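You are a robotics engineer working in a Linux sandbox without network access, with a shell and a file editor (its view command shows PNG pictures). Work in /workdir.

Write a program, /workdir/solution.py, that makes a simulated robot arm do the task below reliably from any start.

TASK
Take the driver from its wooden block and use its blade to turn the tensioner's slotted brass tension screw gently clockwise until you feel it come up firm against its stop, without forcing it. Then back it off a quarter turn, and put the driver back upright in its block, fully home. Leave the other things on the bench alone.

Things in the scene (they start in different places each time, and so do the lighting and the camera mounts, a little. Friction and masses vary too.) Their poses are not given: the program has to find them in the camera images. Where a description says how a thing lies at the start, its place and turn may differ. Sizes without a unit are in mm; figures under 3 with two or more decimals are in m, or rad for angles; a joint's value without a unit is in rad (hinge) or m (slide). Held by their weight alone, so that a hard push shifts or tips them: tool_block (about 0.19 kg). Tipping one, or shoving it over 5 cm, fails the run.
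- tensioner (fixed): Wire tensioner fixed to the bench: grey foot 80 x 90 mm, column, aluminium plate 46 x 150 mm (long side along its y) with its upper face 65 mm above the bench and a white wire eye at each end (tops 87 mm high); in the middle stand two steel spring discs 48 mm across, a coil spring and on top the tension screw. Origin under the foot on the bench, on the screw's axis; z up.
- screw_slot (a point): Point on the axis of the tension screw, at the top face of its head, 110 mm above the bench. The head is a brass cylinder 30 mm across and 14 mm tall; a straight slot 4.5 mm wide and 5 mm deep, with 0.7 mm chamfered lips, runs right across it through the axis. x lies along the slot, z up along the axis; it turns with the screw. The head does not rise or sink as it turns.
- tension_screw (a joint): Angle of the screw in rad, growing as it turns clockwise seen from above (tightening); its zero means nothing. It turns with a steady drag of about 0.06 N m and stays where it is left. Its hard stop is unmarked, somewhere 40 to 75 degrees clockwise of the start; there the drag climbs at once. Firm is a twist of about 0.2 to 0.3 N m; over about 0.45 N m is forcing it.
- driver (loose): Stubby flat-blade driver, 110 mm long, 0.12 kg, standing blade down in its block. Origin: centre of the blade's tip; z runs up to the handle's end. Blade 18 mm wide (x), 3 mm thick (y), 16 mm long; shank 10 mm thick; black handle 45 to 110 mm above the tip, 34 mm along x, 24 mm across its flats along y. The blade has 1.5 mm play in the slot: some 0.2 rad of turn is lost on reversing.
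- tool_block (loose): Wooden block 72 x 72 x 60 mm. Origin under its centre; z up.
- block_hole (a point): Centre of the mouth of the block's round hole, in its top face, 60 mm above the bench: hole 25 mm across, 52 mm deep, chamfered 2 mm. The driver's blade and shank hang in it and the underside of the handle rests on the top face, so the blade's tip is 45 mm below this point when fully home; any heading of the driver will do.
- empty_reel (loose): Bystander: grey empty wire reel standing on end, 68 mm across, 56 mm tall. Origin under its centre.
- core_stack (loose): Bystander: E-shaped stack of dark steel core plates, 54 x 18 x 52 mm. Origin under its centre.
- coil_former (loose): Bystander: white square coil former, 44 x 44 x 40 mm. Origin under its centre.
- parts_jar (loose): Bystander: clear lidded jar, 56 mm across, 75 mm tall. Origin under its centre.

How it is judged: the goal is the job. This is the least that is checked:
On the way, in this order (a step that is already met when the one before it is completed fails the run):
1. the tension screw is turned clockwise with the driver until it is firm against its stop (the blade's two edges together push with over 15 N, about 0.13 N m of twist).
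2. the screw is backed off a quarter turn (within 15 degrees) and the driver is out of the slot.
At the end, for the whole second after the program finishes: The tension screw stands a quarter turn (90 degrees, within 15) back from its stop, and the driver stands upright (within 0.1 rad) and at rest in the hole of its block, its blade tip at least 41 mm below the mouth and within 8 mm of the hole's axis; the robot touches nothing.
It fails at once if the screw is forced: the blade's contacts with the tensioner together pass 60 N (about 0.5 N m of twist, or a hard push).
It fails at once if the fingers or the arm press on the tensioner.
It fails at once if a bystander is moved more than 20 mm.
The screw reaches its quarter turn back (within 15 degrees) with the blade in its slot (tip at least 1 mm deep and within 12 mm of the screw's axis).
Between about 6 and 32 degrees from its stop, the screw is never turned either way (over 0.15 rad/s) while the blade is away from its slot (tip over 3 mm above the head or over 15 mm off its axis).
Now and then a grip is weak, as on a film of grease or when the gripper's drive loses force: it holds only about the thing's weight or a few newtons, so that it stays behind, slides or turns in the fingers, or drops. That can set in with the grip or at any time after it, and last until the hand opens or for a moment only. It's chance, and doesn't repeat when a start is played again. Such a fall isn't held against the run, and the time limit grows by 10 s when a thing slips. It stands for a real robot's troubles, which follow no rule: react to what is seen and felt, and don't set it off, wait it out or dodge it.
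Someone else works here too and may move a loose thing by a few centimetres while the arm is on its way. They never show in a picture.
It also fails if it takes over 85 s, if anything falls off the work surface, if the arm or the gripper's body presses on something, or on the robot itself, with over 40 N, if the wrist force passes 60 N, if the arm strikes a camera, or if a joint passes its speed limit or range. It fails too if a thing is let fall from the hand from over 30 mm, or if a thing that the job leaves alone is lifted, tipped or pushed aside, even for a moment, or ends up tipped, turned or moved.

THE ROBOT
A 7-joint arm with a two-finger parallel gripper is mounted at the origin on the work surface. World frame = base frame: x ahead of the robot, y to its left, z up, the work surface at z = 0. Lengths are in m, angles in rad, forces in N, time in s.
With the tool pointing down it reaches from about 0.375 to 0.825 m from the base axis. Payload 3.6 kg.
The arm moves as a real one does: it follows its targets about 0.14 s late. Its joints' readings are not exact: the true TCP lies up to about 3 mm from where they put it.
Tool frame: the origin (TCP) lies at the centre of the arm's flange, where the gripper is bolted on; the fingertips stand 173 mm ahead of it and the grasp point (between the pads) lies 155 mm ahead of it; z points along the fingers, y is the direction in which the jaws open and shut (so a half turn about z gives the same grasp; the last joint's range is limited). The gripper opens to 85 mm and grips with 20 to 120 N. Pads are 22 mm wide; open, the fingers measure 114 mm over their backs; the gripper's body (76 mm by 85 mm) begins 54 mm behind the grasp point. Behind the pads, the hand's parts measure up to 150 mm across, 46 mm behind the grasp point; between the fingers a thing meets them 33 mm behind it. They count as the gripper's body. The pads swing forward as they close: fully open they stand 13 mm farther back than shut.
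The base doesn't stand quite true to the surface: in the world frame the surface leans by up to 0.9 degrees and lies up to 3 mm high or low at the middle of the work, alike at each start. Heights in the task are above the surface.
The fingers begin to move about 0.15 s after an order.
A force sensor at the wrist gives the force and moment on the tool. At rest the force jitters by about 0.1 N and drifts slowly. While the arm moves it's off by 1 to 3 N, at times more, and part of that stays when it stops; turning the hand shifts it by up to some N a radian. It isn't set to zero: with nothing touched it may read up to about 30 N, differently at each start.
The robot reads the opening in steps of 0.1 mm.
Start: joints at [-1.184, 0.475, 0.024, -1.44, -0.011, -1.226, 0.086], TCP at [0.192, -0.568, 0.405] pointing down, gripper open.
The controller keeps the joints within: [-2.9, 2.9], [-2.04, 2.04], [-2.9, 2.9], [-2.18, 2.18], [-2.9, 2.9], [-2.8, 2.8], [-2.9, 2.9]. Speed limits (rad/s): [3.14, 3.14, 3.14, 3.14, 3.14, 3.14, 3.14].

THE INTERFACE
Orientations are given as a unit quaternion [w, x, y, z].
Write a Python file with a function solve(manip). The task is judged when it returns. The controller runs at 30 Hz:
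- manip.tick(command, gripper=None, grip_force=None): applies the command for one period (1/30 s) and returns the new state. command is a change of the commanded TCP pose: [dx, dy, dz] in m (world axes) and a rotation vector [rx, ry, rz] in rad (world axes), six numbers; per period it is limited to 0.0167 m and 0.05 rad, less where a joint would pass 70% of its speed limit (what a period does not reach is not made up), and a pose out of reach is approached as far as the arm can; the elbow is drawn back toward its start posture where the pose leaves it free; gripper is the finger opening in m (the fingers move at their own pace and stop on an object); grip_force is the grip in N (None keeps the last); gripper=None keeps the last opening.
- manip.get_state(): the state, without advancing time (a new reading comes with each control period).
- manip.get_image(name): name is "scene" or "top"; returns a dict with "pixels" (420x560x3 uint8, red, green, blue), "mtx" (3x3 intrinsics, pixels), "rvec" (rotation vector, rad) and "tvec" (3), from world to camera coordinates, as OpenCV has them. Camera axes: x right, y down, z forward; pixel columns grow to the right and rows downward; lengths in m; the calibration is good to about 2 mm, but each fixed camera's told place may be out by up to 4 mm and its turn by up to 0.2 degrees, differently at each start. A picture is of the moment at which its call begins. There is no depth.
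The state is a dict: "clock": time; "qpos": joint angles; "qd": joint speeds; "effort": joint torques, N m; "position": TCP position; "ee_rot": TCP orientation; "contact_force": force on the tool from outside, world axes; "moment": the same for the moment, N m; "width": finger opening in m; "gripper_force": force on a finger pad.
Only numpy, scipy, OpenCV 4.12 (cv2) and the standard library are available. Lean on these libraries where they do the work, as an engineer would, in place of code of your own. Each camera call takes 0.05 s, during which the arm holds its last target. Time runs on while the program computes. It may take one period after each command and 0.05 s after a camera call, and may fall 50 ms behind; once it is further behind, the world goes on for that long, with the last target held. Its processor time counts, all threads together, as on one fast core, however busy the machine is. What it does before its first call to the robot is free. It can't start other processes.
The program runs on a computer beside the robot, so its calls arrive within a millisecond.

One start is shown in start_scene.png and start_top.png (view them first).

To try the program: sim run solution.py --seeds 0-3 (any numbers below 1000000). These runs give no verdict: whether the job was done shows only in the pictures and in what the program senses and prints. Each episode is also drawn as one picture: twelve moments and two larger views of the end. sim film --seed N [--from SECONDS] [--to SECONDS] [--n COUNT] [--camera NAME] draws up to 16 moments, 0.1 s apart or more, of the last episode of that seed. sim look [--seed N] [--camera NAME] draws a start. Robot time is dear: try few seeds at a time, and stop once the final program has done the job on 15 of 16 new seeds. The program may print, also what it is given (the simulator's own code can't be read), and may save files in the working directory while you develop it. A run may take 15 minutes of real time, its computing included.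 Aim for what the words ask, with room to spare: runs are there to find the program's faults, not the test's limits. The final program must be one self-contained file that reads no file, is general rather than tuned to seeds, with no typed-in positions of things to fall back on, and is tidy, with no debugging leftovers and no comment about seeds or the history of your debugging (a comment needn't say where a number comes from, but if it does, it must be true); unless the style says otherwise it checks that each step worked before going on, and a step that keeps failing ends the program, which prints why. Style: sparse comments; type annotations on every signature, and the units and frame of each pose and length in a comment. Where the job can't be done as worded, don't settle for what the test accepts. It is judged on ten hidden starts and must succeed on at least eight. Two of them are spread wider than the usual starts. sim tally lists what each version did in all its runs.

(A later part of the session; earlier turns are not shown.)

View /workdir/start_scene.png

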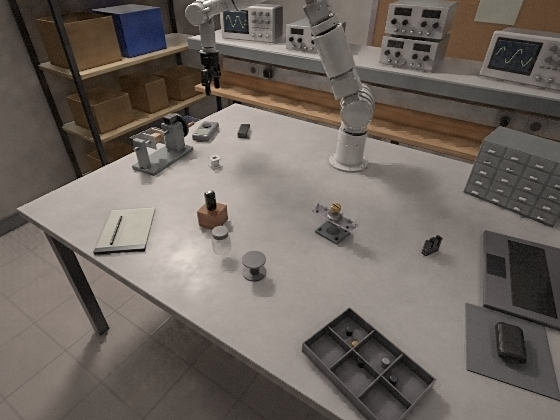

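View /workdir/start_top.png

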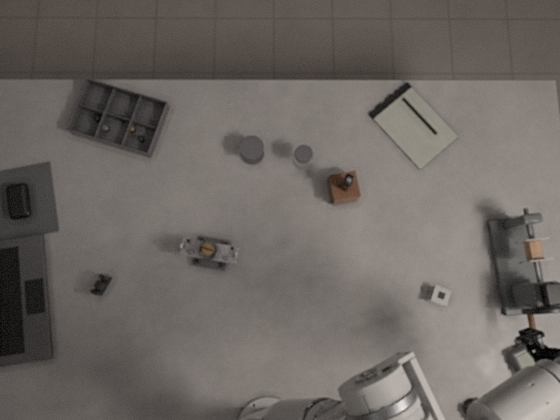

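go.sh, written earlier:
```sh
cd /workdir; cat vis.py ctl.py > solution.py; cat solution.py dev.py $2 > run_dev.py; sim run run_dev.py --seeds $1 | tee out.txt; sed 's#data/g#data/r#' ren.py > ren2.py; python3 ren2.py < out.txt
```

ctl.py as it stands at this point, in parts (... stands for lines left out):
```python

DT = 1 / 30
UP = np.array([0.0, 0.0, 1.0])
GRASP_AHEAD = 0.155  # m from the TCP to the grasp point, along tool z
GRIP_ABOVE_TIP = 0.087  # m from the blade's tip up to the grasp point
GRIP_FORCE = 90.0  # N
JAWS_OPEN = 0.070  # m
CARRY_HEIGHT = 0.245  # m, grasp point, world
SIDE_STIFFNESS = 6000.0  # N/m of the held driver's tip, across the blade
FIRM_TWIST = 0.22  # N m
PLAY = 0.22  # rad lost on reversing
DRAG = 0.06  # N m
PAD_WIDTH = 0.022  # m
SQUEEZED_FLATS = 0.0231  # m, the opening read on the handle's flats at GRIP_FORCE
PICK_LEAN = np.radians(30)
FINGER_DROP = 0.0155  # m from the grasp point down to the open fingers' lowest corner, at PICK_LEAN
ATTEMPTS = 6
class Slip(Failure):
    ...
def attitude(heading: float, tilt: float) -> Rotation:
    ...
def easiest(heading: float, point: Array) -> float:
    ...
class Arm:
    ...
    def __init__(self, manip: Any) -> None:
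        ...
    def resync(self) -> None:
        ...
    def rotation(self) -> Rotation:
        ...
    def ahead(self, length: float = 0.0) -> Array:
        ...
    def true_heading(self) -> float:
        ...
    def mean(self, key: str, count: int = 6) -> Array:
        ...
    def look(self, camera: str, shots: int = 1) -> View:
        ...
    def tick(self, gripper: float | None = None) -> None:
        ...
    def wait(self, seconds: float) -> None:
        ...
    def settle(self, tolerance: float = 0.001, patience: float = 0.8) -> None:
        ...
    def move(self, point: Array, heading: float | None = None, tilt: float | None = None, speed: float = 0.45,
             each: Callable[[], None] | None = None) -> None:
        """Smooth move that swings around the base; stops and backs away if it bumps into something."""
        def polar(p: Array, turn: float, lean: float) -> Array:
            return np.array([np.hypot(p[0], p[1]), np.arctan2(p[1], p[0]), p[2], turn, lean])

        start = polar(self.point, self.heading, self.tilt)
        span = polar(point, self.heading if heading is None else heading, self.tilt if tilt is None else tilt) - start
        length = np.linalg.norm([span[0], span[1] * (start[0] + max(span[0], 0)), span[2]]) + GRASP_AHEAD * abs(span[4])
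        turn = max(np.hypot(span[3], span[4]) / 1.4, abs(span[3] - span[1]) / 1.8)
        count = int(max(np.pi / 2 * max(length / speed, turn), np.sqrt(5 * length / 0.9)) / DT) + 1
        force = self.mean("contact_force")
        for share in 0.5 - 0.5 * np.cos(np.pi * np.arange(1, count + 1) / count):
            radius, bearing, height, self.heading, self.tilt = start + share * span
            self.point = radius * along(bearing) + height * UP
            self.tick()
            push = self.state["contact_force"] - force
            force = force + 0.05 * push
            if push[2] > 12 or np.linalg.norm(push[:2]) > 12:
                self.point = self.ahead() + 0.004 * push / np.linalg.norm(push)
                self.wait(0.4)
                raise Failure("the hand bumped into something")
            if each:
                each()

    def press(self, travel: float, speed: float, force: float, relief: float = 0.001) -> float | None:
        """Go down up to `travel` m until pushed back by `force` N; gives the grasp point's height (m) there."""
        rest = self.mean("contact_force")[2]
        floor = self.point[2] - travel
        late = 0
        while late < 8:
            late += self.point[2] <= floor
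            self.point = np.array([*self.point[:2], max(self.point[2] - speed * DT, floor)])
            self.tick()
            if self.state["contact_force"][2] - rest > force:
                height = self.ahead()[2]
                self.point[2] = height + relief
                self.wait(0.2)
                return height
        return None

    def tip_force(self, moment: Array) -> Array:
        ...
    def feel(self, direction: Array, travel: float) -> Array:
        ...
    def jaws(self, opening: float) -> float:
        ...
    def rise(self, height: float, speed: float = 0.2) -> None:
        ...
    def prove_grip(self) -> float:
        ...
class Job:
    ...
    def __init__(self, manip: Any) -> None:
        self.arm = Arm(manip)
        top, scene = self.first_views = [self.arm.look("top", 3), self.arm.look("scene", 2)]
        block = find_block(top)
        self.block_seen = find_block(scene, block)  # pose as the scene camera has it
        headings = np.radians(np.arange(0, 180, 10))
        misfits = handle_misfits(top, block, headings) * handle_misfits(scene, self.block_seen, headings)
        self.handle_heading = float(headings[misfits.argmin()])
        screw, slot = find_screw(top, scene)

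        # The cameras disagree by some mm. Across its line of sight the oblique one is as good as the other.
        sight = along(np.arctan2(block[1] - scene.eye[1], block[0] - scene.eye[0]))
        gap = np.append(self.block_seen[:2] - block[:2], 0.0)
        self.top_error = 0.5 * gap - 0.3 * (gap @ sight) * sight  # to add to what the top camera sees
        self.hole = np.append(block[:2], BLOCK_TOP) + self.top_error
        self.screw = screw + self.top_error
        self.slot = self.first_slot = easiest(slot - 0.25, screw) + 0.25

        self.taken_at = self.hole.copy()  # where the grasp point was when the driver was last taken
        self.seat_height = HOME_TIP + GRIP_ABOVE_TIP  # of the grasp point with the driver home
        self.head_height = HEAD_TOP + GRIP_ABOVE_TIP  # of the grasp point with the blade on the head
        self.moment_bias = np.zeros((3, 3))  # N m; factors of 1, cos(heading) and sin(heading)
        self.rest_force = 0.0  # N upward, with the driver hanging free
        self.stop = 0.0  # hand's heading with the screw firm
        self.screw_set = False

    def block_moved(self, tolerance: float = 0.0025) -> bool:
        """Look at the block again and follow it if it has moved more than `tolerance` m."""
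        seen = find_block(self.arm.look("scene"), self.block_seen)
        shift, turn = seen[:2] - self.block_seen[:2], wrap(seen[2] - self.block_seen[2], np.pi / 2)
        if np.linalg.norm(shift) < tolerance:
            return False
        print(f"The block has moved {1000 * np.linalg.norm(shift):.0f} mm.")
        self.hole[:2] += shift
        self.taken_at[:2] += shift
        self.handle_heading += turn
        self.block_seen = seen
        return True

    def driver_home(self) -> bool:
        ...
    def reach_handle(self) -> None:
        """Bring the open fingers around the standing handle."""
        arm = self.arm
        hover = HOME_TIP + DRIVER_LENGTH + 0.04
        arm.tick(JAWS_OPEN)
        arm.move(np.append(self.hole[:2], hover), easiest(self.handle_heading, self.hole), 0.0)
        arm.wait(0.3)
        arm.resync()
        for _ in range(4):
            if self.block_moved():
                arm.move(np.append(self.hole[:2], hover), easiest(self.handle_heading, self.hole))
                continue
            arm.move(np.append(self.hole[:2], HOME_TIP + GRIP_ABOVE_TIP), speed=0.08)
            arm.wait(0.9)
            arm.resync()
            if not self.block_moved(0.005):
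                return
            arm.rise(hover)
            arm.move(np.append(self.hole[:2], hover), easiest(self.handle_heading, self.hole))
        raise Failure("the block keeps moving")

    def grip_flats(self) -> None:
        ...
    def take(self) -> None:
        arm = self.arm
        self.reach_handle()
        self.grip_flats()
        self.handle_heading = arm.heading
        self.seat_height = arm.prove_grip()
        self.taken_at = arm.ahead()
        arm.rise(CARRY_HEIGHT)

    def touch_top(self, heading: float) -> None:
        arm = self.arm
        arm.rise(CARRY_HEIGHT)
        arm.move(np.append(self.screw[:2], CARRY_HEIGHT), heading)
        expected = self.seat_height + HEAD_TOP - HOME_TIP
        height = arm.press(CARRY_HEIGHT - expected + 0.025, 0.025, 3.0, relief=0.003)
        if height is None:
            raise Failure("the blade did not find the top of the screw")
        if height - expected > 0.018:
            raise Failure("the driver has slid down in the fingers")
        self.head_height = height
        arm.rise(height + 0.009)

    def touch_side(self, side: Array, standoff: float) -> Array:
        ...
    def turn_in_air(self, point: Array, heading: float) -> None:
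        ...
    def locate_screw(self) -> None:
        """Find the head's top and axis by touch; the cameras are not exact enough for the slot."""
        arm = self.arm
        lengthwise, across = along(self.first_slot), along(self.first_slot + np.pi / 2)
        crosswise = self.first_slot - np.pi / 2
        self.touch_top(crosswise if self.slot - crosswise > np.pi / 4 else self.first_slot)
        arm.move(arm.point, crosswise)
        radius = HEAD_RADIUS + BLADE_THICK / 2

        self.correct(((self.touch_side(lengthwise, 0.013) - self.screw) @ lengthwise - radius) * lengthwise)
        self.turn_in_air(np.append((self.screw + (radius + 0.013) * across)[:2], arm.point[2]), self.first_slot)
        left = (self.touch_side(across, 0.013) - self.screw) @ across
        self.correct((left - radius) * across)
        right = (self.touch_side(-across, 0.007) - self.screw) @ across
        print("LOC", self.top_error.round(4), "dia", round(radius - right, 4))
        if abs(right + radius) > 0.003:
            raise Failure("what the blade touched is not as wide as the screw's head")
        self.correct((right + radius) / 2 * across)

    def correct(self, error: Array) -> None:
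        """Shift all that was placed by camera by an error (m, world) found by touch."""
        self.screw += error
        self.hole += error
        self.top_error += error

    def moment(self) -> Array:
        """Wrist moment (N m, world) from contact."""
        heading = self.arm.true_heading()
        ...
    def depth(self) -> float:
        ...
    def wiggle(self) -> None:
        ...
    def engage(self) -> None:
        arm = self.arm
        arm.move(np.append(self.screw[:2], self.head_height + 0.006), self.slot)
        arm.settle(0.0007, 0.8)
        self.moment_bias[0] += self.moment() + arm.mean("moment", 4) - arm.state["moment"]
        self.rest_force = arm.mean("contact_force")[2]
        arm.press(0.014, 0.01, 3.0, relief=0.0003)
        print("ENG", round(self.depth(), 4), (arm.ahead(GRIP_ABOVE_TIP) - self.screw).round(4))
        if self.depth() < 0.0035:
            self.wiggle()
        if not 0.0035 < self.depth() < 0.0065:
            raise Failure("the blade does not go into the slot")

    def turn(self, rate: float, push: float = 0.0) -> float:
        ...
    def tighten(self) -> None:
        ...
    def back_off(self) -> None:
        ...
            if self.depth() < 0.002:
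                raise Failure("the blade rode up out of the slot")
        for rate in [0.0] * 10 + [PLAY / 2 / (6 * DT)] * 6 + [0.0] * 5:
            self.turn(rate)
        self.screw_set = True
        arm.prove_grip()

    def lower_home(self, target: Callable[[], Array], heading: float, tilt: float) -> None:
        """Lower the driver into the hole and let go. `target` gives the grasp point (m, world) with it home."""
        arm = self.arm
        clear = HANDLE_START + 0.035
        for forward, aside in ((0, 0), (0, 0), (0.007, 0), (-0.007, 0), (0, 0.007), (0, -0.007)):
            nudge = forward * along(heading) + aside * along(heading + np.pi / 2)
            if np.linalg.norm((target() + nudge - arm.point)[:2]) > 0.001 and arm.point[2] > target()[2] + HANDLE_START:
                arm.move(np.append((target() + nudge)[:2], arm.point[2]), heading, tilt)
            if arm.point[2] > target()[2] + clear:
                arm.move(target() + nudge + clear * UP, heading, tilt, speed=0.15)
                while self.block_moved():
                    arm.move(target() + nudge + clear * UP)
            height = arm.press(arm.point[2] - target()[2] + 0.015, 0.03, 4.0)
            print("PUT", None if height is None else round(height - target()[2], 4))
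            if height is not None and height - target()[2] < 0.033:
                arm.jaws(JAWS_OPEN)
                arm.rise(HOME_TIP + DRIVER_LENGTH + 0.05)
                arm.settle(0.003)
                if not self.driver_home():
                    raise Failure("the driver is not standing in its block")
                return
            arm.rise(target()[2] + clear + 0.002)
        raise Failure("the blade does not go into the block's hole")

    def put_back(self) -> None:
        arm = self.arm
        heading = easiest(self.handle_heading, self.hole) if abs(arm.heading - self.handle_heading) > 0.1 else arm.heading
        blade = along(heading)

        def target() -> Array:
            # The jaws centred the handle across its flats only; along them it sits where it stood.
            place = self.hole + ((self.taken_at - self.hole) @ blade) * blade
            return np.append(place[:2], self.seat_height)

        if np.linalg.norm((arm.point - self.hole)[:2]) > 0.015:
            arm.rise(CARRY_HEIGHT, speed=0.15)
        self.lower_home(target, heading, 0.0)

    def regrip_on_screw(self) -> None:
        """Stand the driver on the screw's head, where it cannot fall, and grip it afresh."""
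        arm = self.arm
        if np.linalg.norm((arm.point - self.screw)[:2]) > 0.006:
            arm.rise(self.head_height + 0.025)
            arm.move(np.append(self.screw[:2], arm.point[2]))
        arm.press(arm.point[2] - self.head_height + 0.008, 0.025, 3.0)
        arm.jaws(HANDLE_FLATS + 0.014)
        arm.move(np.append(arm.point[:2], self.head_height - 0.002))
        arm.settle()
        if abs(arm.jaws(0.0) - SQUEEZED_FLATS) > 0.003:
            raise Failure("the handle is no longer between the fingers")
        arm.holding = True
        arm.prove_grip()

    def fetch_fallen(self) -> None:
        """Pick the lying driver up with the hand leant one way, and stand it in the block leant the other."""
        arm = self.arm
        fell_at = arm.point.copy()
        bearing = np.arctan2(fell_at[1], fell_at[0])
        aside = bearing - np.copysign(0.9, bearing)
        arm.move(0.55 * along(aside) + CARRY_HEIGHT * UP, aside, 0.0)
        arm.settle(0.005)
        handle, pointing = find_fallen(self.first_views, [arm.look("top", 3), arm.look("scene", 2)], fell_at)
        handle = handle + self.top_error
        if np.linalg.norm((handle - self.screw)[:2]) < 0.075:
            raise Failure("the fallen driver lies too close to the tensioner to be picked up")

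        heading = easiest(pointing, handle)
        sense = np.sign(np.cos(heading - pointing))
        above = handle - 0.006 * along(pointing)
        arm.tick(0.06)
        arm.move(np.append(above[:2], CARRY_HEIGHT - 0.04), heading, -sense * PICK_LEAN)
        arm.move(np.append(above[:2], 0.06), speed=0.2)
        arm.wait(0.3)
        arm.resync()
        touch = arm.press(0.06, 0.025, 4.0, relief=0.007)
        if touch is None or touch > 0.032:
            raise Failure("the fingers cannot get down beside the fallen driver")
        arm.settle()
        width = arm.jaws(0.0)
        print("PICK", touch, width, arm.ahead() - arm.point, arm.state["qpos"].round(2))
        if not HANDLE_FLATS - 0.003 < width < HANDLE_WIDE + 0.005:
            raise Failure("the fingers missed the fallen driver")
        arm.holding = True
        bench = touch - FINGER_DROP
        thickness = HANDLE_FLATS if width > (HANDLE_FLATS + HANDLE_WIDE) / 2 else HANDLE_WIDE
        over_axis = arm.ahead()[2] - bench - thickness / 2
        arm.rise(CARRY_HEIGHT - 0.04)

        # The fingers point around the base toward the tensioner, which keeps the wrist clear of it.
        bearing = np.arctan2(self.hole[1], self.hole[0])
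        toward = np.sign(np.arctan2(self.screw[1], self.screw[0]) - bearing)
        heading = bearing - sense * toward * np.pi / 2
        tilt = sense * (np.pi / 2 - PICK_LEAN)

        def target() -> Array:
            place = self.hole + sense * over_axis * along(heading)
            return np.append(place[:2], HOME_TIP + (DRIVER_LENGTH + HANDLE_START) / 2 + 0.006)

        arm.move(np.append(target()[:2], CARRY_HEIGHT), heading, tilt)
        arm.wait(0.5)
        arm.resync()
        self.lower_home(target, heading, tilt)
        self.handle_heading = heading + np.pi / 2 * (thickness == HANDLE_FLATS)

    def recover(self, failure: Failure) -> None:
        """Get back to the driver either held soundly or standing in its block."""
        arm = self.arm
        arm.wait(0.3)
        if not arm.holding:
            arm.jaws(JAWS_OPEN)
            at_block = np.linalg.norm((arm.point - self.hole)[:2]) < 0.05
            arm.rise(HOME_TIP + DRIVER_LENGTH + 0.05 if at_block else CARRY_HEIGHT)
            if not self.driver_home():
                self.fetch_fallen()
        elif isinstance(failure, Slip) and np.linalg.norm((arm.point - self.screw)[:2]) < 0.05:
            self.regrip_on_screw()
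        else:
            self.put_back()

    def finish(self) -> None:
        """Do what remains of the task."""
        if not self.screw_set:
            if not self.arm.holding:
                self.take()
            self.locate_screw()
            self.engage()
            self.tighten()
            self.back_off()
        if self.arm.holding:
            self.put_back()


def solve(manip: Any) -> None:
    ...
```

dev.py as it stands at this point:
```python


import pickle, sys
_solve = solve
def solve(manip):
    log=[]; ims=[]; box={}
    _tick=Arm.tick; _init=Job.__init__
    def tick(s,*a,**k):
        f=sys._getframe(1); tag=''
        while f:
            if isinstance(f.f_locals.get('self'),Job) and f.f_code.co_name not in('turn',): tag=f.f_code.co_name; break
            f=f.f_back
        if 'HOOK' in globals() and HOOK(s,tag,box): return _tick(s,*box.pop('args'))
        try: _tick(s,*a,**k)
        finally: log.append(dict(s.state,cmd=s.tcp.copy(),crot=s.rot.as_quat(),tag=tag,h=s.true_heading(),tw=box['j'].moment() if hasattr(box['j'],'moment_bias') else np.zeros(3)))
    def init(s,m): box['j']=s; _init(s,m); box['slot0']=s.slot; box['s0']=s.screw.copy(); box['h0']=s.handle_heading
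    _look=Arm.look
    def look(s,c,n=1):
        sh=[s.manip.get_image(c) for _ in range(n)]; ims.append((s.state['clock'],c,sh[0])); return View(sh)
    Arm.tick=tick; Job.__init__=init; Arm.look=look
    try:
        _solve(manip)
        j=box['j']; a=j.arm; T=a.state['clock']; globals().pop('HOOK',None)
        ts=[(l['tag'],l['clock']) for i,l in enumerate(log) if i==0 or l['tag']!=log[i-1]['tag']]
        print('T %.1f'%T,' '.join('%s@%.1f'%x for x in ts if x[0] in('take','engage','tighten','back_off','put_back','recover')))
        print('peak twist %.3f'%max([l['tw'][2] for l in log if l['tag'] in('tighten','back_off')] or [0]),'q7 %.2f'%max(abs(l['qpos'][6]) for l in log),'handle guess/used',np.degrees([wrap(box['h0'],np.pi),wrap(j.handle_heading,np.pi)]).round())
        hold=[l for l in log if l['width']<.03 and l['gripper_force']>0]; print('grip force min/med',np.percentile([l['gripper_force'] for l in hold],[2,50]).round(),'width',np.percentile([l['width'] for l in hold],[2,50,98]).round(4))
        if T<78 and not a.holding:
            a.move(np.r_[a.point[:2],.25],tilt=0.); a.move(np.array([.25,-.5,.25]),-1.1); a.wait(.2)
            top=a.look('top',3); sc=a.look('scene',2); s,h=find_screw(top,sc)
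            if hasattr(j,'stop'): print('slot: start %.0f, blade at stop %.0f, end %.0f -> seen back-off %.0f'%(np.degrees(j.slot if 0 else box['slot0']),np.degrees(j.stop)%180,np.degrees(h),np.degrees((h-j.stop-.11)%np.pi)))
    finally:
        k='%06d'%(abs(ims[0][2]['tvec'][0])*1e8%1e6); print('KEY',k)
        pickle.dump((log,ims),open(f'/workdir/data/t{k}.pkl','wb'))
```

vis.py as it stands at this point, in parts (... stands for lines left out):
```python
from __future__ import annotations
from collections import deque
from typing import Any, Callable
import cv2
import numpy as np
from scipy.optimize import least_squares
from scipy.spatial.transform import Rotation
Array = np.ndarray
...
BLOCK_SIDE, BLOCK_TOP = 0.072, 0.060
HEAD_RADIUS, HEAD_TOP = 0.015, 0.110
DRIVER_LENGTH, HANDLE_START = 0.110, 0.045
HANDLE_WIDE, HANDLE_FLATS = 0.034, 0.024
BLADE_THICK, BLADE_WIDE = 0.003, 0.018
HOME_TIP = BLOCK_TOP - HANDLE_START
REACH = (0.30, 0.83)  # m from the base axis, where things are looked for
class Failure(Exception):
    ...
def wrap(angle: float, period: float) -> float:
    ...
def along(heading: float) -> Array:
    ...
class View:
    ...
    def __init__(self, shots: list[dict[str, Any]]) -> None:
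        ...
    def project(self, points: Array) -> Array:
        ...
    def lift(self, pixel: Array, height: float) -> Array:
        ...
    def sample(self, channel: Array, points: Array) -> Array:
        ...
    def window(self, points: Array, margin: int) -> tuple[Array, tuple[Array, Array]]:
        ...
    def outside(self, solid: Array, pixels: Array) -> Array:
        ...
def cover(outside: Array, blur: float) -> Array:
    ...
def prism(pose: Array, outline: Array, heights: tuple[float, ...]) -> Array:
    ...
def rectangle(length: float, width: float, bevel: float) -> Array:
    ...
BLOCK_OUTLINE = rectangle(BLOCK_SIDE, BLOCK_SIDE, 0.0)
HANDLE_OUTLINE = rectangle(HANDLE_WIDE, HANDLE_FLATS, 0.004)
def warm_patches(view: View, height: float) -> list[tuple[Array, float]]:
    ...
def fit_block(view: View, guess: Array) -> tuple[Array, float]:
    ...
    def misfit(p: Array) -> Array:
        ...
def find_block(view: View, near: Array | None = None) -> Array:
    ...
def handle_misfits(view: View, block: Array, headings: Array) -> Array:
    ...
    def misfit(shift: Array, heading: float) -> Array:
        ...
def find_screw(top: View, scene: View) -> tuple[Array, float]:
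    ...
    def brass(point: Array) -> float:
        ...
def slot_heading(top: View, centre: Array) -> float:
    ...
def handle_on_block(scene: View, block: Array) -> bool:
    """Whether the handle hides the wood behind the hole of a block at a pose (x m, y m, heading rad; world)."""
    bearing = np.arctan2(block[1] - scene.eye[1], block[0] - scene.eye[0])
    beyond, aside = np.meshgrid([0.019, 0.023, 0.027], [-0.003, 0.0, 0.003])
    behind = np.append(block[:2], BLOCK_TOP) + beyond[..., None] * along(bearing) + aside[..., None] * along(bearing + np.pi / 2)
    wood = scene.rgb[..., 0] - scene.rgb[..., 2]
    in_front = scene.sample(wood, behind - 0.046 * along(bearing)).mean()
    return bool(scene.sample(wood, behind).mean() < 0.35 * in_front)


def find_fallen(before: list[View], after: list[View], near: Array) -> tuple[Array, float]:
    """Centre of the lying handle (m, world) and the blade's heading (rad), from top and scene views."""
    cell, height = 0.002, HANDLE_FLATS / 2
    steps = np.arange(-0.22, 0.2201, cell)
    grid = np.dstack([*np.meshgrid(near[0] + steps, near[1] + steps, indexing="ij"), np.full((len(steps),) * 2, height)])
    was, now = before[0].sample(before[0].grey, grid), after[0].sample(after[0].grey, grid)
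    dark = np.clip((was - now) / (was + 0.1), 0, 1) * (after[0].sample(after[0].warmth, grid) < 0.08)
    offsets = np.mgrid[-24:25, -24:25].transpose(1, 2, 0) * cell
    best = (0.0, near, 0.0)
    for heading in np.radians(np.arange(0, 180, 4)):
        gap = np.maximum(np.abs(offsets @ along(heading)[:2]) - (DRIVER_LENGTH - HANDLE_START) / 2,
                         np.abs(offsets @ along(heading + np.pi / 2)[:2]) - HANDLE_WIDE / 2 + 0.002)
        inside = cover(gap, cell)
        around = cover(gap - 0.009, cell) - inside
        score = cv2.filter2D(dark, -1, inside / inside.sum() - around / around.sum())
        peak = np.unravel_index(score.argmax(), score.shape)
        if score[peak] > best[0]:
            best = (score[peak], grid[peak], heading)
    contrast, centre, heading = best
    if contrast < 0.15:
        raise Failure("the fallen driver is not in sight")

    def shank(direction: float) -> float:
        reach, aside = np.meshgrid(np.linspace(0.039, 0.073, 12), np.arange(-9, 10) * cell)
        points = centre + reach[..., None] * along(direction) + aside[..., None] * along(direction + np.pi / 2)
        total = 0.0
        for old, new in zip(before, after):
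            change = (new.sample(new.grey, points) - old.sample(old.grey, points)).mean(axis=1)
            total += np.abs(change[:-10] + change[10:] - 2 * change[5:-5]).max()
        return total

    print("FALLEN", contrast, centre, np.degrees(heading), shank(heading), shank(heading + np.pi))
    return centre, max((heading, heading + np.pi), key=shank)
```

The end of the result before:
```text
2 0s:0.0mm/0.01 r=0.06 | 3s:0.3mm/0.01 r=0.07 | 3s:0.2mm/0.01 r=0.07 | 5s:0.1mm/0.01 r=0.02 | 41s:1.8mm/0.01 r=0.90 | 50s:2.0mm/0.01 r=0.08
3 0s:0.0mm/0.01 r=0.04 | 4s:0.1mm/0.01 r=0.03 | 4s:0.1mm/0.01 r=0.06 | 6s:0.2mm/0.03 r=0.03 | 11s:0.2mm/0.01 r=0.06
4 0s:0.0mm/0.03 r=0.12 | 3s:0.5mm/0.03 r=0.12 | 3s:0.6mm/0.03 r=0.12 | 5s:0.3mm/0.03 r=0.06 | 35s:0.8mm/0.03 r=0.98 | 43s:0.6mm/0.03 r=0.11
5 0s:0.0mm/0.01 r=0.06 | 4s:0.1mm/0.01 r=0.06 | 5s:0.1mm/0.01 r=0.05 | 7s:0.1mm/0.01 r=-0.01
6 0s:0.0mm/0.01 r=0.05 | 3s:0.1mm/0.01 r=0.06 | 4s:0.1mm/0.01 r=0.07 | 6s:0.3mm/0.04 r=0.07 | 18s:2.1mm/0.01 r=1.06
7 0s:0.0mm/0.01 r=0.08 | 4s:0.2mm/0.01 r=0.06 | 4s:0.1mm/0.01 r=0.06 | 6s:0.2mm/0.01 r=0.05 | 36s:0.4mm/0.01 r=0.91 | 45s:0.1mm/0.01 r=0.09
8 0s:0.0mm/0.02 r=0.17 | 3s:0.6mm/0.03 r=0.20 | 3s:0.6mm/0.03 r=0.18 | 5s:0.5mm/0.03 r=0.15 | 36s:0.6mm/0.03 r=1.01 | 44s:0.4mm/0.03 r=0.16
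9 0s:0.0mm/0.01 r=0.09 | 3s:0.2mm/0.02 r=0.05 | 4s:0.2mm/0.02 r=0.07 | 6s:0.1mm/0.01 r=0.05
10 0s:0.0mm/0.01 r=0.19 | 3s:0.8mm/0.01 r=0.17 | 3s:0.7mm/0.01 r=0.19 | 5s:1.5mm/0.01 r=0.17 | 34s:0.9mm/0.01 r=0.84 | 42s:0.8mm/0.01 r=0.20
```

```bash
cd /workdir; sed -i 's/< 0.35 \* in_front/< 0.5 * in_front/' vis.py; python3 - <<'E'
s=open('ctl.py').read()
def rep(a,b):
    global s
    assert s.count(a)==1,(a,s.count(a)); s=s.replace(a,b)
rep('''        self.taken_at = self.hole.copy()  # where the grasp point was when the driver was last taken
        self.seat_height = HOME_TIP + GRIP_ABOVE_TIP  # of the grasp point with the driver home
''','''        self.home_offset = np.zeros(3)  # from the hole's mouth to the grasp point, with the held driver home
        self.home_attitude = (0.0, 0.0)  # the hand's heading and tilt then
''')
rep("        self.taken_at[:2] += shift\n","")
rep('''        self.handle_heading = arm.heading
        self.seat_height = arm.prove_grip()
        self.taken_at = arm.ahead()
''','''        self.handle_heading = arm.heading
        self.home_offset = (arm.prove_grip() - BLOCK_TOP) * UP
        self.home_attitude = (arm.heading, 0.0)
''')
rep("expected = self.seat_height + HEAD_TOP - HOME_TIP","expected = HEAD_TOP + HANDLE_START + self.home_offset[2]")
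rep("""        self.top_error += error
""","""        self.top_error += error
        # The jaws centred the handle across its flats only; along them it sits off centre by the error.
        flats = along(self.home_attitude[0])
        self.home_offset -= (error @ flats) * flats
""")
a=s.index("    def lower_home"); b=s.index("    def regrip_on_screw")
s=s[:a]+'''    def put_back(self) -> None:
        """Lower the driver into the hole and let go, trying to each side if the blade lands on the wood."""
        arm = self.arm
        heading, tilt = self.home_attitude
        clear = HANDLE_START + 0.035
        seat = BLOCK_TOP + self.home_offset[2]
        if np.linalg.norm((arm.point - self.hole - self.home_offset)[:2]) > 0.002:
            arm.rise(CARRY_HEIGHT, speed=0.15)
            arm.move(np.append((self.hole + self.home_offset)[:2], arm.point[2]), heading, tilt)
        for forward, aside in ((0, 0), (0.007, 0), (-0.007, 0), (0, 0.007), (0, -0.007)):
            if arm.point[2] > seat + clear:
                offset = self.home_offset + forward * along(heading) + aside * along(heading + np.pi / 2)
                arm.move(self.hole + offset + clear * UP, speed=0.15)
                if self.block_moved():
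                    arm.move(self.hole + offset + clear * UP)
            height = arm.press(arm.point[2] - seat + 0.015, 0.03, 4.0)
            print("PUT", None if height is None else round(height - seat, 4))
            if height is not None and height - seat < 0.033:
                break
            arm.rise(seat + clear + 0.002)
        else:
            raise Failure("the blade does not go into the block's hole")
        across_flats = arm.state["width"] < (HANDLE_FLATS + HANDLE_WIDE) / 2
        self.handle_heading = heading if across_flats else heading + np.pi / 2
        arm.jaws(JAWS_OPEN)
        arm.rise(HOVER_HEIGHT)
        arm.settle(0.003)
        if not self.driver_home():
            raise Failure("the driver is not standing in its block")

'''+s[b:]
a=s.index("        tilt = sense * (np.pi / 2 - PICK_LEAN)"); b=s.index("    def recover")
s=s[:a]+'''        self.home_attitude = (heading, sense * (np.pi / 2 - PICK_LEAN))
        self.home_offset = sense * over_axis * along(heading) + ((DRIVER_LENGTH - HANDLE_START) / 2 + 0.006) * UP
        self.put_back()

'''+s[b:]
rep("arm.rise(HOME_TIP + DRIVER_LENGTH + 0.05 if at_block","arm.rise(HOVER_HEIGHT if at_block")
rep("        hover = HOME_TIP + DRIVER_LENGTH + 0.04\n","")
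s=s.replace(", hover)",", HOVER_HEIGHT)").replace("rise(hover)","rise(HOVER_HEIGHT)")
rep("CARRY_HEIGHT = 0.245  # m, grasp point, world","CARRY_HEIGHT = 0.245  # m, grasp point, world\nHOVER_HEIGHT = 0.168  # m, grasp point, world, with the fingers clear of the standing handle")
open('ctl.py','w').write(s)
s=open('dev.py').read()
rep("        if 'HOOK' in globals() and HOOK(s,tag,box): return _tick(s,*box.pop('args'))\n","        box['tag']=tag\n")
rep("        _solve(manip)\n","""        class P:
            get_state=staticmethod(manip.get_state); get_image=staticmethod(manip.get_image)
            def tick(s,c,gripper=None,grip_force=None):
                if 'HOOK' in globals(): gripper=HOOK(box,gripper)
                return manip.tick(c,gripper=gripper,grip_force=grip_force)
        _solve(P())
""")
rep("('take','engage','tighten','back_off','put_back','recover')","('grip_flats','engage','tighten','back_off','put_back','recover','fetch_fallen','regrip_on_screw')")
rep("log.append(dict(s.state,","log.append(dict(s.state,sc=getattr(box['j'],'screw',None),")
open('dev.py','w').write(s)
E
bash go.sh 5,6,9,3 | grep -v "drawn\|KEY"
```

```text
seed 5: ran (55.88 s, 0.07 s of it while the program computed)
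  peaks (forces smoothed over 0.04 s; joint_speed as a share of its limit): {'wrist_N': 13.93, 'joint_speed': 0.38}
  printed:
    GRIP 0.5 110
    LOC [ 0.0031 -0.0036  0.    ] dia 0.0335
    ENG 0.005 [ 0.     -0.0002 -0.0123]
    PLAY 0.273
    PUT 0.0001
    Done: the screw is a quarter turn back from its stop and the driver is in its block.
    T 49.9 grip_flats@6.7 engage@27.0 tighten@29.1 back_off@35.8 put_back@40.4
    peak twist 0.249 q7 2.72 handle guess/used [-70. -70.]
    grip force min/med [86. 86.] width [0.0236 0.0236 0.0236]
    slot: start -93, blade at stop 5, end 106 -> seen back-off 95
seed 6: ran (48.6 s, 0.07 s of it while the program computed)
  peaks (forces smoothed over 0.04 s; joint_speed as a share of its limit): {'wrist_N': 17.0, 'joint_speed': 0.56}
  printed:
    GRIP 4.2 70
    GRIP 0.4 81
    LOC [0.002  0.0028 0.    ] dia 0.0333
    ENG 0.005 [ 0.0001 -0.      0.0023]
    PLAY 0.261
    PUT 0.0001
    Done: the screw is a quarter turn back from its stop and the driver is in its block.
    T 43.2 grip_flats@5.8 engage@23.2 tighten@25.6 back_off@31.2 put_back@35.8
    peak twist 0.287 q7 1.74 handle guess/used [70. 81.]
    grip force min/med [86. 87.] width [0.0235 0.0235 0.0235]
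    slot: start 81, blade at stop 11, end 112 -> seen back-off 94
seed 9: ran (49.53 s, 0.06 s of it while the program computed)
  peaks (forces smoothed over 0.04 s; joint_speed as a share of its limit): {'wrist_N': 28.6, 'joint_speed': 0.39}
  printed:
    GRIP 2.7 -60
    GRIP -0.0 -53
    LOC [-0.0029 -0.0024  0.    ] dia 0.0334
    ENG 0.0051 [ 0.0002  0.     -0.0092]
    PLAY 0.221
    PUT -0.0
    Done: the screw is a quarter turn back from its stop and the driver is in its block.
    T 44.6 grip_flats@5.8 engage@24.3 tighten@26.7 back_off@32.9 put_back@37.4
    peak twist 0.254 q7 2.50 handle guess/used [-60. -53.]
    grip force min/med [87. 88.] width [0.0231 0.0231 0.0231]
    slot: start -66, blade at stop 37, end 139 -> seen back-off 96
seed 3: ran (47.44 s, 0.07 s of it while the program computed)
  peaks (forces smoothed over 0.04 s; joint_speed as a share of its limit): {'wrist_N': 16.83, 'joint_speed': 0.38}
  printed:
    GRIP -0.0 -10
    LOC [ 0.0014 -0.0003  0.    ] dia 0.0335
    ENG 0.0051 [ 0.     -0.     -0.0102]
    PLAY 0.261
    PUT 0.0
    Done: the screw is a quarter turn back from its stop and the driver is in its block.
    T 42.4 grip_flats@6.0 engage@23.8 tighten@25.9 back_off@30.6 put_back@35.1
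    peak twist 0.262 q7 2.73 handle guess/used [-10. -10.]
    grip force min/med [88. 88.] width [0.0231 0.0231 0.0231]
    slot: start -95, blade at stop 28, end 125 -> seen back-off 91
4 run
```

```bash
cd /workdir; cat > h_drop.py <<'E'

def HOOK(box,g):
    a=box['j'].arm; t=a.state['clock']
    if box['tag']=='touch_top' and 't0' not in box and np.linalg.norm((a.point-box['j'].hole)[:2])>.13: box['t0']=t
    if 't0' in box and t-box['t0']<.5: return .03 if t-box['t0']<.2 else 0.
    return g
E
cat > h_weak.py <<'E'

def HOOK(box,g):
    j=box['j']; a=j.arm; t=a.state['clock']; n=box.setdefault('n',{}); n[box['tag']]=n.get(box['tag'],0)+1
    if (box['tag'],n[box['tag']]) in(('touch_side',25),('tighten',70)): a.firm_width+=.01
    return g
E
cat > h_aim.py <<'E'

_e=Job.engage
def _eng(s):
    s.screw+=.0018*along(s.slot+np.pi/2); s.slot+=.15; _e(s)
Job.engage=_eng
E
bash go.sh 11,1 h_drop.py | grep -v "KEY"; bash go.sh 0 h_weak.py | grep -v "KEY"; bash go.sh 7 h_aim.py | grep -v "KEY"
```

```text
seed 11: ran (72.89 s, 0.06 s of it while the program computed)
  peaks (forces smoothed over 0.04 s; joint_speed as a share of its limit): {'wrist_N': 26.17, 'joint_speed': 0.78}
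  printed:
    GRIP -0.0 20
    At 7.6 s: the grip went weak.
    At 7.9 s: the driver slipped out of the fingers.
    FALLEN 0.4348505 [0.53700502 0.10543012 0.012     ] 59.99999999999999 0.3247162 1.3311995
    PICK 0.01666542333750287 0.032265 [1.22293848e-04 2.10691356e-05 4.17828670e-04] [ 0.47  0.89 -0.05 -1.49 -0.27 -1.21 -0.47]
    PUT -0.0018
    GRIP -0.0 -23
    LOC [0.004 0.    0.   ] dia 0.0335
    ENG 0.0048 [0.     0.0002 0.0023]
    PLAY 0.26
    PUT -0.0
    Done: the screw is a quarter turn back from its stop and the driver is in its block.
    T 68.8 grip_flats@4.8 recover@7.6 fetch_fallen@9.2 put_back@19.0 grip_flats@31.8 engage@47.3 tighten@49.9 back_off@56.2 put_back@60.8
    peak twist 0.250 q7 2.43 handle guess/used [ 20. -23.]
    grip force min/med [88. 88.] width [0.0231 0.0231 0.0231]
    slot: start 73, blade at stop 175, end 90 -> seen back-off 88
seed 1: ran (81.42 s, 0.13 s of it while the program computed)
  peaks (forces smoothed over 0.04 s; joint_speed as a share of its limit): {'wrist_N': 18.82, 'joint_speed': 0.69}
  printed:
    GRIP -0.0 -20
    At 10.3 s: the grip went weak.
    At 10.6 s: the driver slipped out of the fingers.
    FALLEN 0.41798282 [0.63539552 0.07076211 0.012     ] 119.99999999999999 0.7817749 0.16654857
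    PICK 0.014942937540256634 0.03213 [-0.00014978  0.0005809   0.00017377] [-0.18  0.93  0.27 -1.27  0.25 -1.24  0.94]
    PUT 0.0448
    PUT 0.0002
    GRIP -0.0 31
    LOC [ 0.0033 -0.0094  0.    ] dia 0.0335
    ENG 0.005 [ 0.0001 -0.0001 -0.0124]
    PLAY 0.26
    PUT -0.0001
    Done: the screw is a quarter turn back from its stop and the driver is in its block.
    T 74.9 grip_flats@7.1 recover@10.3 fetch_fallen@11.8 put_back@22.4 grip_flats@37.2 engage@55.7 tighten@58.0 back_off@62.4 put_back@66.9
    peak twist 0.271 q7 2.60 handle guess/used [-20.  31.]
    grip force min/med [87. 89.] width [0.0231 0.0231 0.0231]
    slot: start -79, blade at stop 48, end 145 -> seen back-off 91
seed 1 drawn, picture: /workdir/pics/film_33_1.png
seed 11 drawn, picture: /workdir/pics/film_33_11.png
2 run
seed 0: ran (72.33 s, 0.06 s of it while the program computed)
  peaks (forces smoothed over 0.04 s; joint_speed as a share of its limit): {'wrist_N': 20.94, 'joint_speed': 0.5}
  printed:
    GRIP 0.4 60
    At 12.7 s: the grip went weak.
    LOC [-0.0022 -0.0016  0.    ] dia 0.0336
    ENG 0.0049 [ 0.0002 -0.0001 -0.0037]
    At 34.1 s: the grip went weak.
    LOC [-0.002  -0.0017  0.    ] dia 0.0334
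    ENG 0.005 [ 0.0004 -0.     -0.0005]
    PLAY 0.272
    PUT 0.0018
    Done: the screw is a quarter turn back from its stop and the driver is in its block.
    T 67.3 grip_flats@5.5 recover@12.7 regrip_on_screw@13.0 engage@29.5 tighten@31.8 recover@34.1 regrip_on_screw@34.4 engage@49.9 tighten@52.6 back_off@56.1 put_back@60.6
    peak twist 0.274 q7 1.29 handle guess/used [60. 60.]
    grip force min/med [86. 88.] width [0.0231 0.0231 0.0235]
    slot: start 56, blade at stop 173, end 93 -> seen back-off 94
seed 0 drawn, picture: /workdir/pics/film_34_0.png
1 run
seed 7: ran (52.13 s, 0.06 s of it while the program computed)
  peaks (forces smoothed over 0.04 s; joint_speed as a share of its limit): {'wrist_N': 18.42, 'joint_speed': 0.55}
  printed:
    GRIP -0.0 0
    LOC [ 0.0031 -0.0023  0.    ] dia 0.0335
    ENG 0.0001 [ 0.0004 -0.0001 -0.0065]
    WIGGLE 2.2333333333333334 0.004636586093243189 -1.5160933232177285
    PLAY 0.261
    PUT 0.0
    Done: the screw is a quarter turn back from its stop and the driver is in its block.
    T 46.6 grip_flats@6.4 engage@22.8 tighten@28.1 back_off@33.9 put_back@38.5
    peak twist 0.261 q7 2.12 handle guess/used [0. 0.]
    grip force min/med [88. 89.] width [0.0231 0.0231 0.0231]
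    slot: start 71, blade at stop 7, end 105 -> seen back-off 92
seed 7 drawn, picture: /workdir/pics/film_35_7.png
1 run
```

```bash
cd /workdir; sim film --seed 1 --from 10 --to 37 --n 16; python3 - <<'E'
import pickle,numpy as np
for s in (11,1,9):
    log,ims=pickle.load(open(f'data/r{s}.pkl','rb'))
    F=np.array([l['contact_force'] for l in log]); i=np.argmax(F[:,2]); print(s,'peak',log[i]['clock'],log[i]['tag'],F[i,2]-np.median(F[:,2]))
    qd=np.array([l['qd'] for l in log]); i=np.abs(qd).max(1).argmax(); print(' qd',log[i]['clock'],log[i]['tag'],qd[i].round(2),log[i]['qpos'].round(2))
    Q=np.array([l['qpos'] for l in log]); print(Q.min(0).round(2),Q.max(0).round(2))
E
```

```text
picture: /workdir/pics/part_0_1.png
11 peak 67.1917 put_back 28.77035428267563
 qd 28.2417 reach_handle [ 0.98 -0.14 -0.44 -0.06 -0.71  0.46  2.46] [-0.62  0.28  0.05 -2.02  0.69 -0.66 -1.46]
[-1.18  0.27 -0.42 -2.02 -0.31 -1.6  -2.43] [ 0.78  0.9   0.32 -1.33  0.88 -0.62  0.99]
1 peak 45.7833 touch_top 20.721503251876957
 qd 33.75 reach_handle [-1.14 -0.19  1.07  0.16  0.86 -0.25 -2.12] [ 0.7   0.52  0.04 -1.75 -0.55 -0.68  1.24]
[-1.18  0.36 -0.49 -1.76 -0.79 -1.6  -0.04] [ 1.13  1.08  0.38 -1.1   0.31 -0.66  2.6 ]
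9 peak 42.925 put_back 31.679971505478058
 qd 18.0417 turn_in_air [-0.1  -0.01  0.26 -0.03 -0.17 -0.02 -1.23] [-0.35  0.7   0.23 -1.18 -0.15 -1.28  1.79]
[-1.18  0.31 -0.22 -1.86 -0.22 -1.35  0.01] [ 0.19  0.74  0.33 -1.09  0.14 -0.79  2.5 ]
```

View /workdir/pics/part_0_1.png

View /workdir/pics/film_33_11.png

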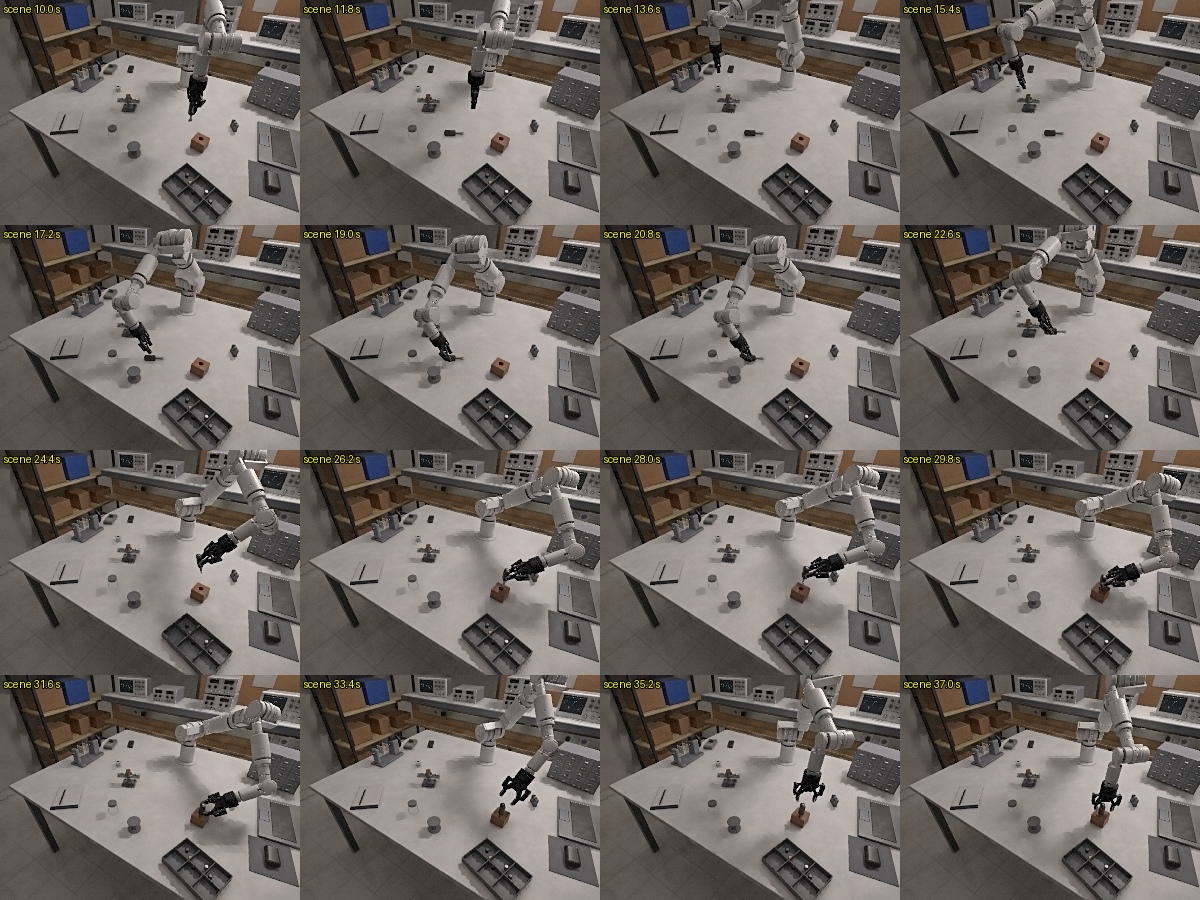

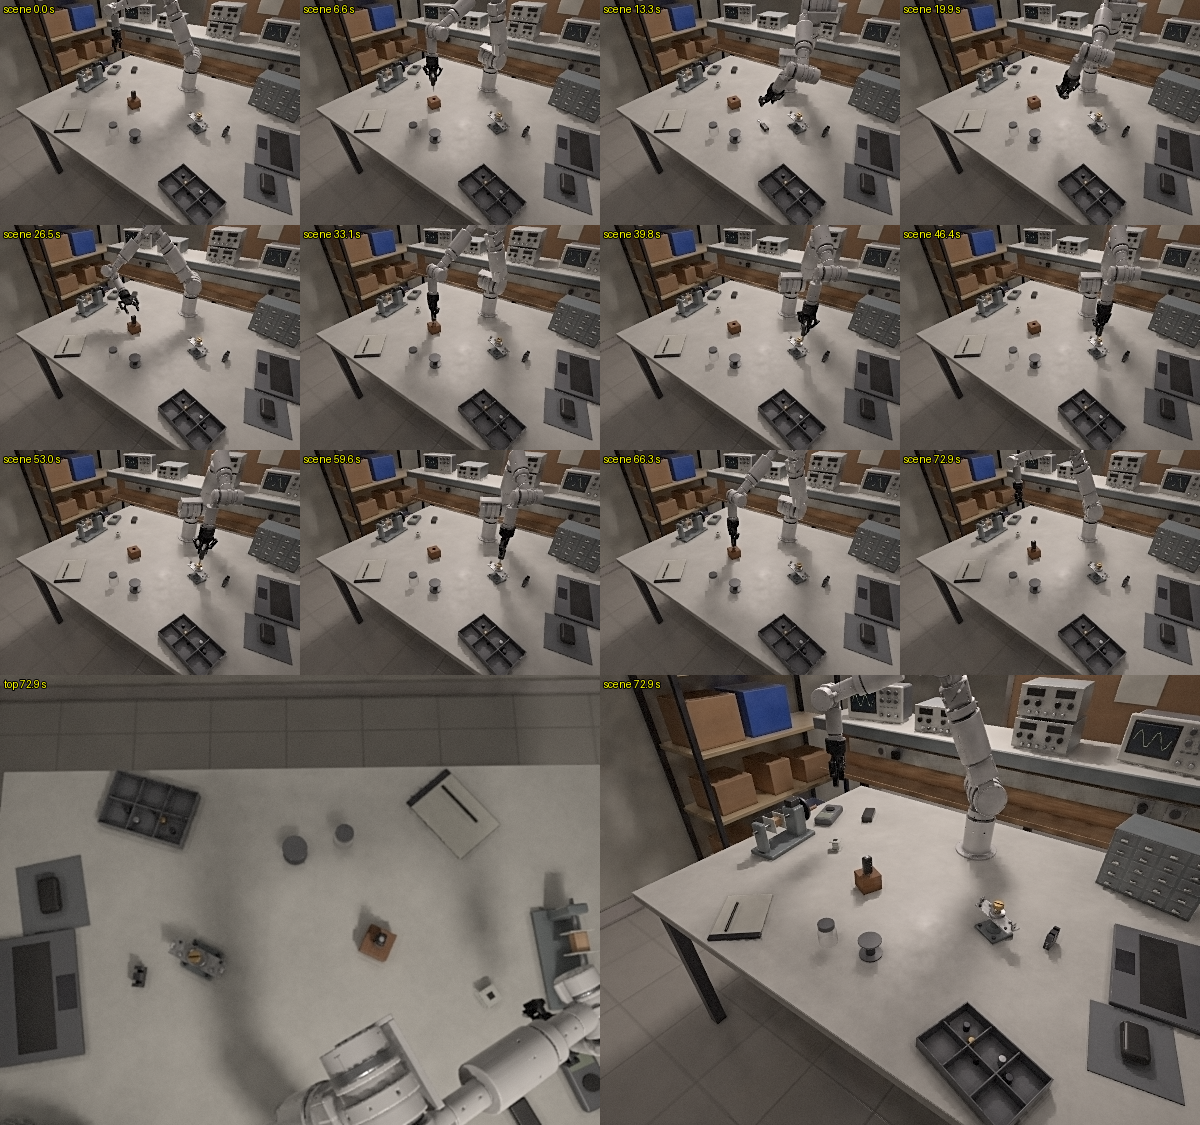

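```bash
cd /workdir; python3 - <<'E'
s=open('ctl.py').read()
def rep(a,b):
    global s
    assert s.count(a)==1,(a,s.count(a)); s=s.replace(a,b)
rep("turn = max(np.hypot(span[3], span[4]) / 1.4, abs(span[3] - span[1]) / 1.8)","turn = max(np.hypot(span[3], span[4]) / 1.4, (abs(span[3] - span[1]) + abs(span[4])) / 1.8)")
rep('''    def press(self, travel: float, speed: float, force: float, relief: float = 0.001) -> float | None:
        """Go down up to `travel` m until pushed back by `force` N; gives the grasp point's height (m) there."""
''','''    def press(self, travel: float, speed: float, force: float, relief: float = 0.001,
              slow_below: float = -np.inf) -> float | None:
        """Go down up to `travel` m until pushed back by `force` N, then ease off by `relief` m.

        Gives the grasp point's height (m, world) at contact. Creeps below the height `slow_below`.
        """
''')
rep("            self.point = np.array([*self.point[:2], max(self.point[2] - speed * DT, floor)])\n","""            step = DT * (0.012 if self.point[2] < slow_below else speed)
            self.point = np.append(self.point[:2], max(self.point[2] - step, floor))
""")
rep("seat + 0.015, 0.03, 4.0)","seat + 0.015, 0.03, 4.0, slow_below=seat + 0.003)")
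rep("0.025, 0.025, 3.0, relief=0.003)","0.025, 0.022, 3.0, relief=0.003)")
rep('''    def touch_top(self, heading: float) -> None:
        arm = self.arm
''','''    def touch_top(self) -> None:
        """Find the head's top with the blade lying across the slot."""
        arm = self.arm
        heading = self.first_slot - (np.pi / 2 if self.first_slot - self.slot < np.pi / 4 else 0.0)
''')
rep('''Find the head's top and axis by touch;''','''Find the head's axis by touch;''')
rep('''        crosswise = self.first_slot - np.pi / 2
        self.touch_top(crosswise if self.slot - crosswise > np.pi / 4 else self.first_slot)
        arm.move(arm.point, crosswise)
''','''        arm.move(arm.point, self.first_slot - np.pi / 2)
''')
rep("        self.correct((right + radius) / 2 * across)\n","        self.correct((right + radius) / 2 * across)\n        self.screw_located = True\n")
rep("        self.screw_set = False\n","        self.screw_located = False\n        self.screw_set = False\n")
rep('''            raise Failure("the blade does not go into the slot")''','''            self.screw_located = False
            raise Failure("the blade does not go into the slot")''')
rep("            self.locate_screw()\n","            self.touch_top()\n            if not self.screw_located:\n                self.locate_screw()\n")
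rep("            arm.rise(self.head_height + 0.025)\n","            arm.rise(CARRY_HEIGHT)\n")
rep("[arm.look(\"top\", 3), arm.look(\"scene\", 2)], fell_at)","[arm.look(\"top\", 3), arm.look(\"scene\", 2)], fell_at, aside)")
open('ctl.py','w').write(s)
s=open('vis.py').read()
rep('''near: Array) -> tuple[Array, float]:
    """Centre of the lying handle (m, world) and the blade's heading (rad), from top and scene views."""''','''near: Array, arm_bearing: float) -> tuple[Array, float]:
    """Centre of the lying handle (m, world) and the blade's heading (rad), from top and scene views."""''')
rep("np.arange(-0.22, 0.2201, cell)","np.arange(-0.28, 0.2801, cell)")
rep("    offsets = np.mgrid","""    dark *= (np.abs(np.arctan2(grid[..., 1], grid[..., 0]) - arm_bearing) > 0.35) & (np.hypot(grid[..., 0], grid[..., 1]) > REACH[0])
    offsets = np.mgrid""")
open('vis.py','w').write(s)
E
cat > h_drop2.py <<'E'

def HOOK(box,g):
    j=box['j']; a=j.arm; t=a.state['clock']; n=box.setdefault('n',{}); n[box['tag']]=n.get(box['tag'],0)+1
    if 'at' not in box: box['at']=[45,75,130,170][int(abs(box['s0'][0])*1e5)%4]; print('drop at',box['at'])
    if box['tag']=='touch_side' and n['touch_side']==box['at']: box['t0']=t
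    if 't0' in box and t-box['t0']<.6: return .0255 if t-box['t0']<.35 else 0.
    return g
E
bash go.sh 2,4,8 h_drop2.py | grep -v "KEY"
```

```text
seed 2: ran (58.08 s, 0.05 s of it while the program computed)
  peaks (forces smoothed over 0.04 s; joint_speed as a share of its limit): {'wrist_N': 16.45, 'joint_speed': 0.41}
  printed:
    drop at 75
    GRIP -0.0 -50
    At 13.7 s: the grip went weak.
    LOC [-0.0036 -0.0029  0.    ] dia 0.0335
    ENG 0.0049 [ 0.0002  0.0001 -0.0006]
    PLAY 0.271
    PUT -0.0015
    Done: the screw is a quarter turn back from its stop and the driver is in its block.
    T 53.8 grip_flats@5.0 recover@13.8 regrip_on_screw@14.1 engage@31.6 tighten@34.0 back_off@40.3 put_back@44.8
    peak twist 0.295 q7 1.26 handle guess/used [-50. -50.]
    grip force min/med [88. 88.] width [0.0228 0.0231 0.0231]
    slot: start 76, blade at stop 179, end 97 -> seen back-off 92
seed 4: stopped at 37.96 s: the force at the wrist passed 60 N (37.96 s, 0.24 s of it while the program computed)
  peaks (forces smoothed over 0.04 s; joint_speed as a share of its limit): {'wrist_N': 61.45, 'joint_speed': 0.69}
  printed:
    drop at 170
    GRIP 0.8 -40
    GRIP 0.1 -38
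    At 19.8 s: the grip went weak.
    At 20.2 s: the driver slipped out of the fingers.
    FALLEN 0.31654254 [0.71429283 0.10177167 0.012     ] 8.0 0.27652574 0.9037994
    PICK 0.022921065832122778 0.02214 [ 0.00108642 -0.0020952   0.00321957] [ 0.11  1.34  0.46 -0.37 -0.38 -1.98  0.15]
    PUT 0.0445
seed 8: ran (62.43 s, 0.07 s of it while the program computed)
  peaks (forces smoothed over 0.04 s; joint_speed as a share of its limit): {'wrist_N': 17.59, 'joint_speed': 0.42}
  printed:
    drop at 130
    GRIP -0.0 -50
    At 17.8 s: the grip went weak.
    LOC [ 0.0001 -0.0005  0.    ] dia 0.0335
    ENG 0.005 [0.0003 0.0001 0.0062]
    PLAY 0.26
    PUT 0.0039
    Done: the screw is a quarter turn back from its stop and the driver is in its block.
    T 58.1 grip_flats@5.1 recover@17.8 regrip_on_screw@18.1 engage@36.7 tighten@38.9 back_off@44.3 put_back@48.8
    peak twist 0.282 q7 1.67 handle guess/used [-50. -50.]
    grip force min/med [88. 88.] width [0.0225 0.023  0.0231]
    slot: start 105, blade at stop 39, end 135 -> seen back-off 90
seed 2 drawn, picture: /workdir/pics/film_38_2.png
seed 4 drawn, picture: /workdir/pics/film_38_4.png
seed 8 drawn, picture: /workdir/pics/film_38_8.png
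3 run
```

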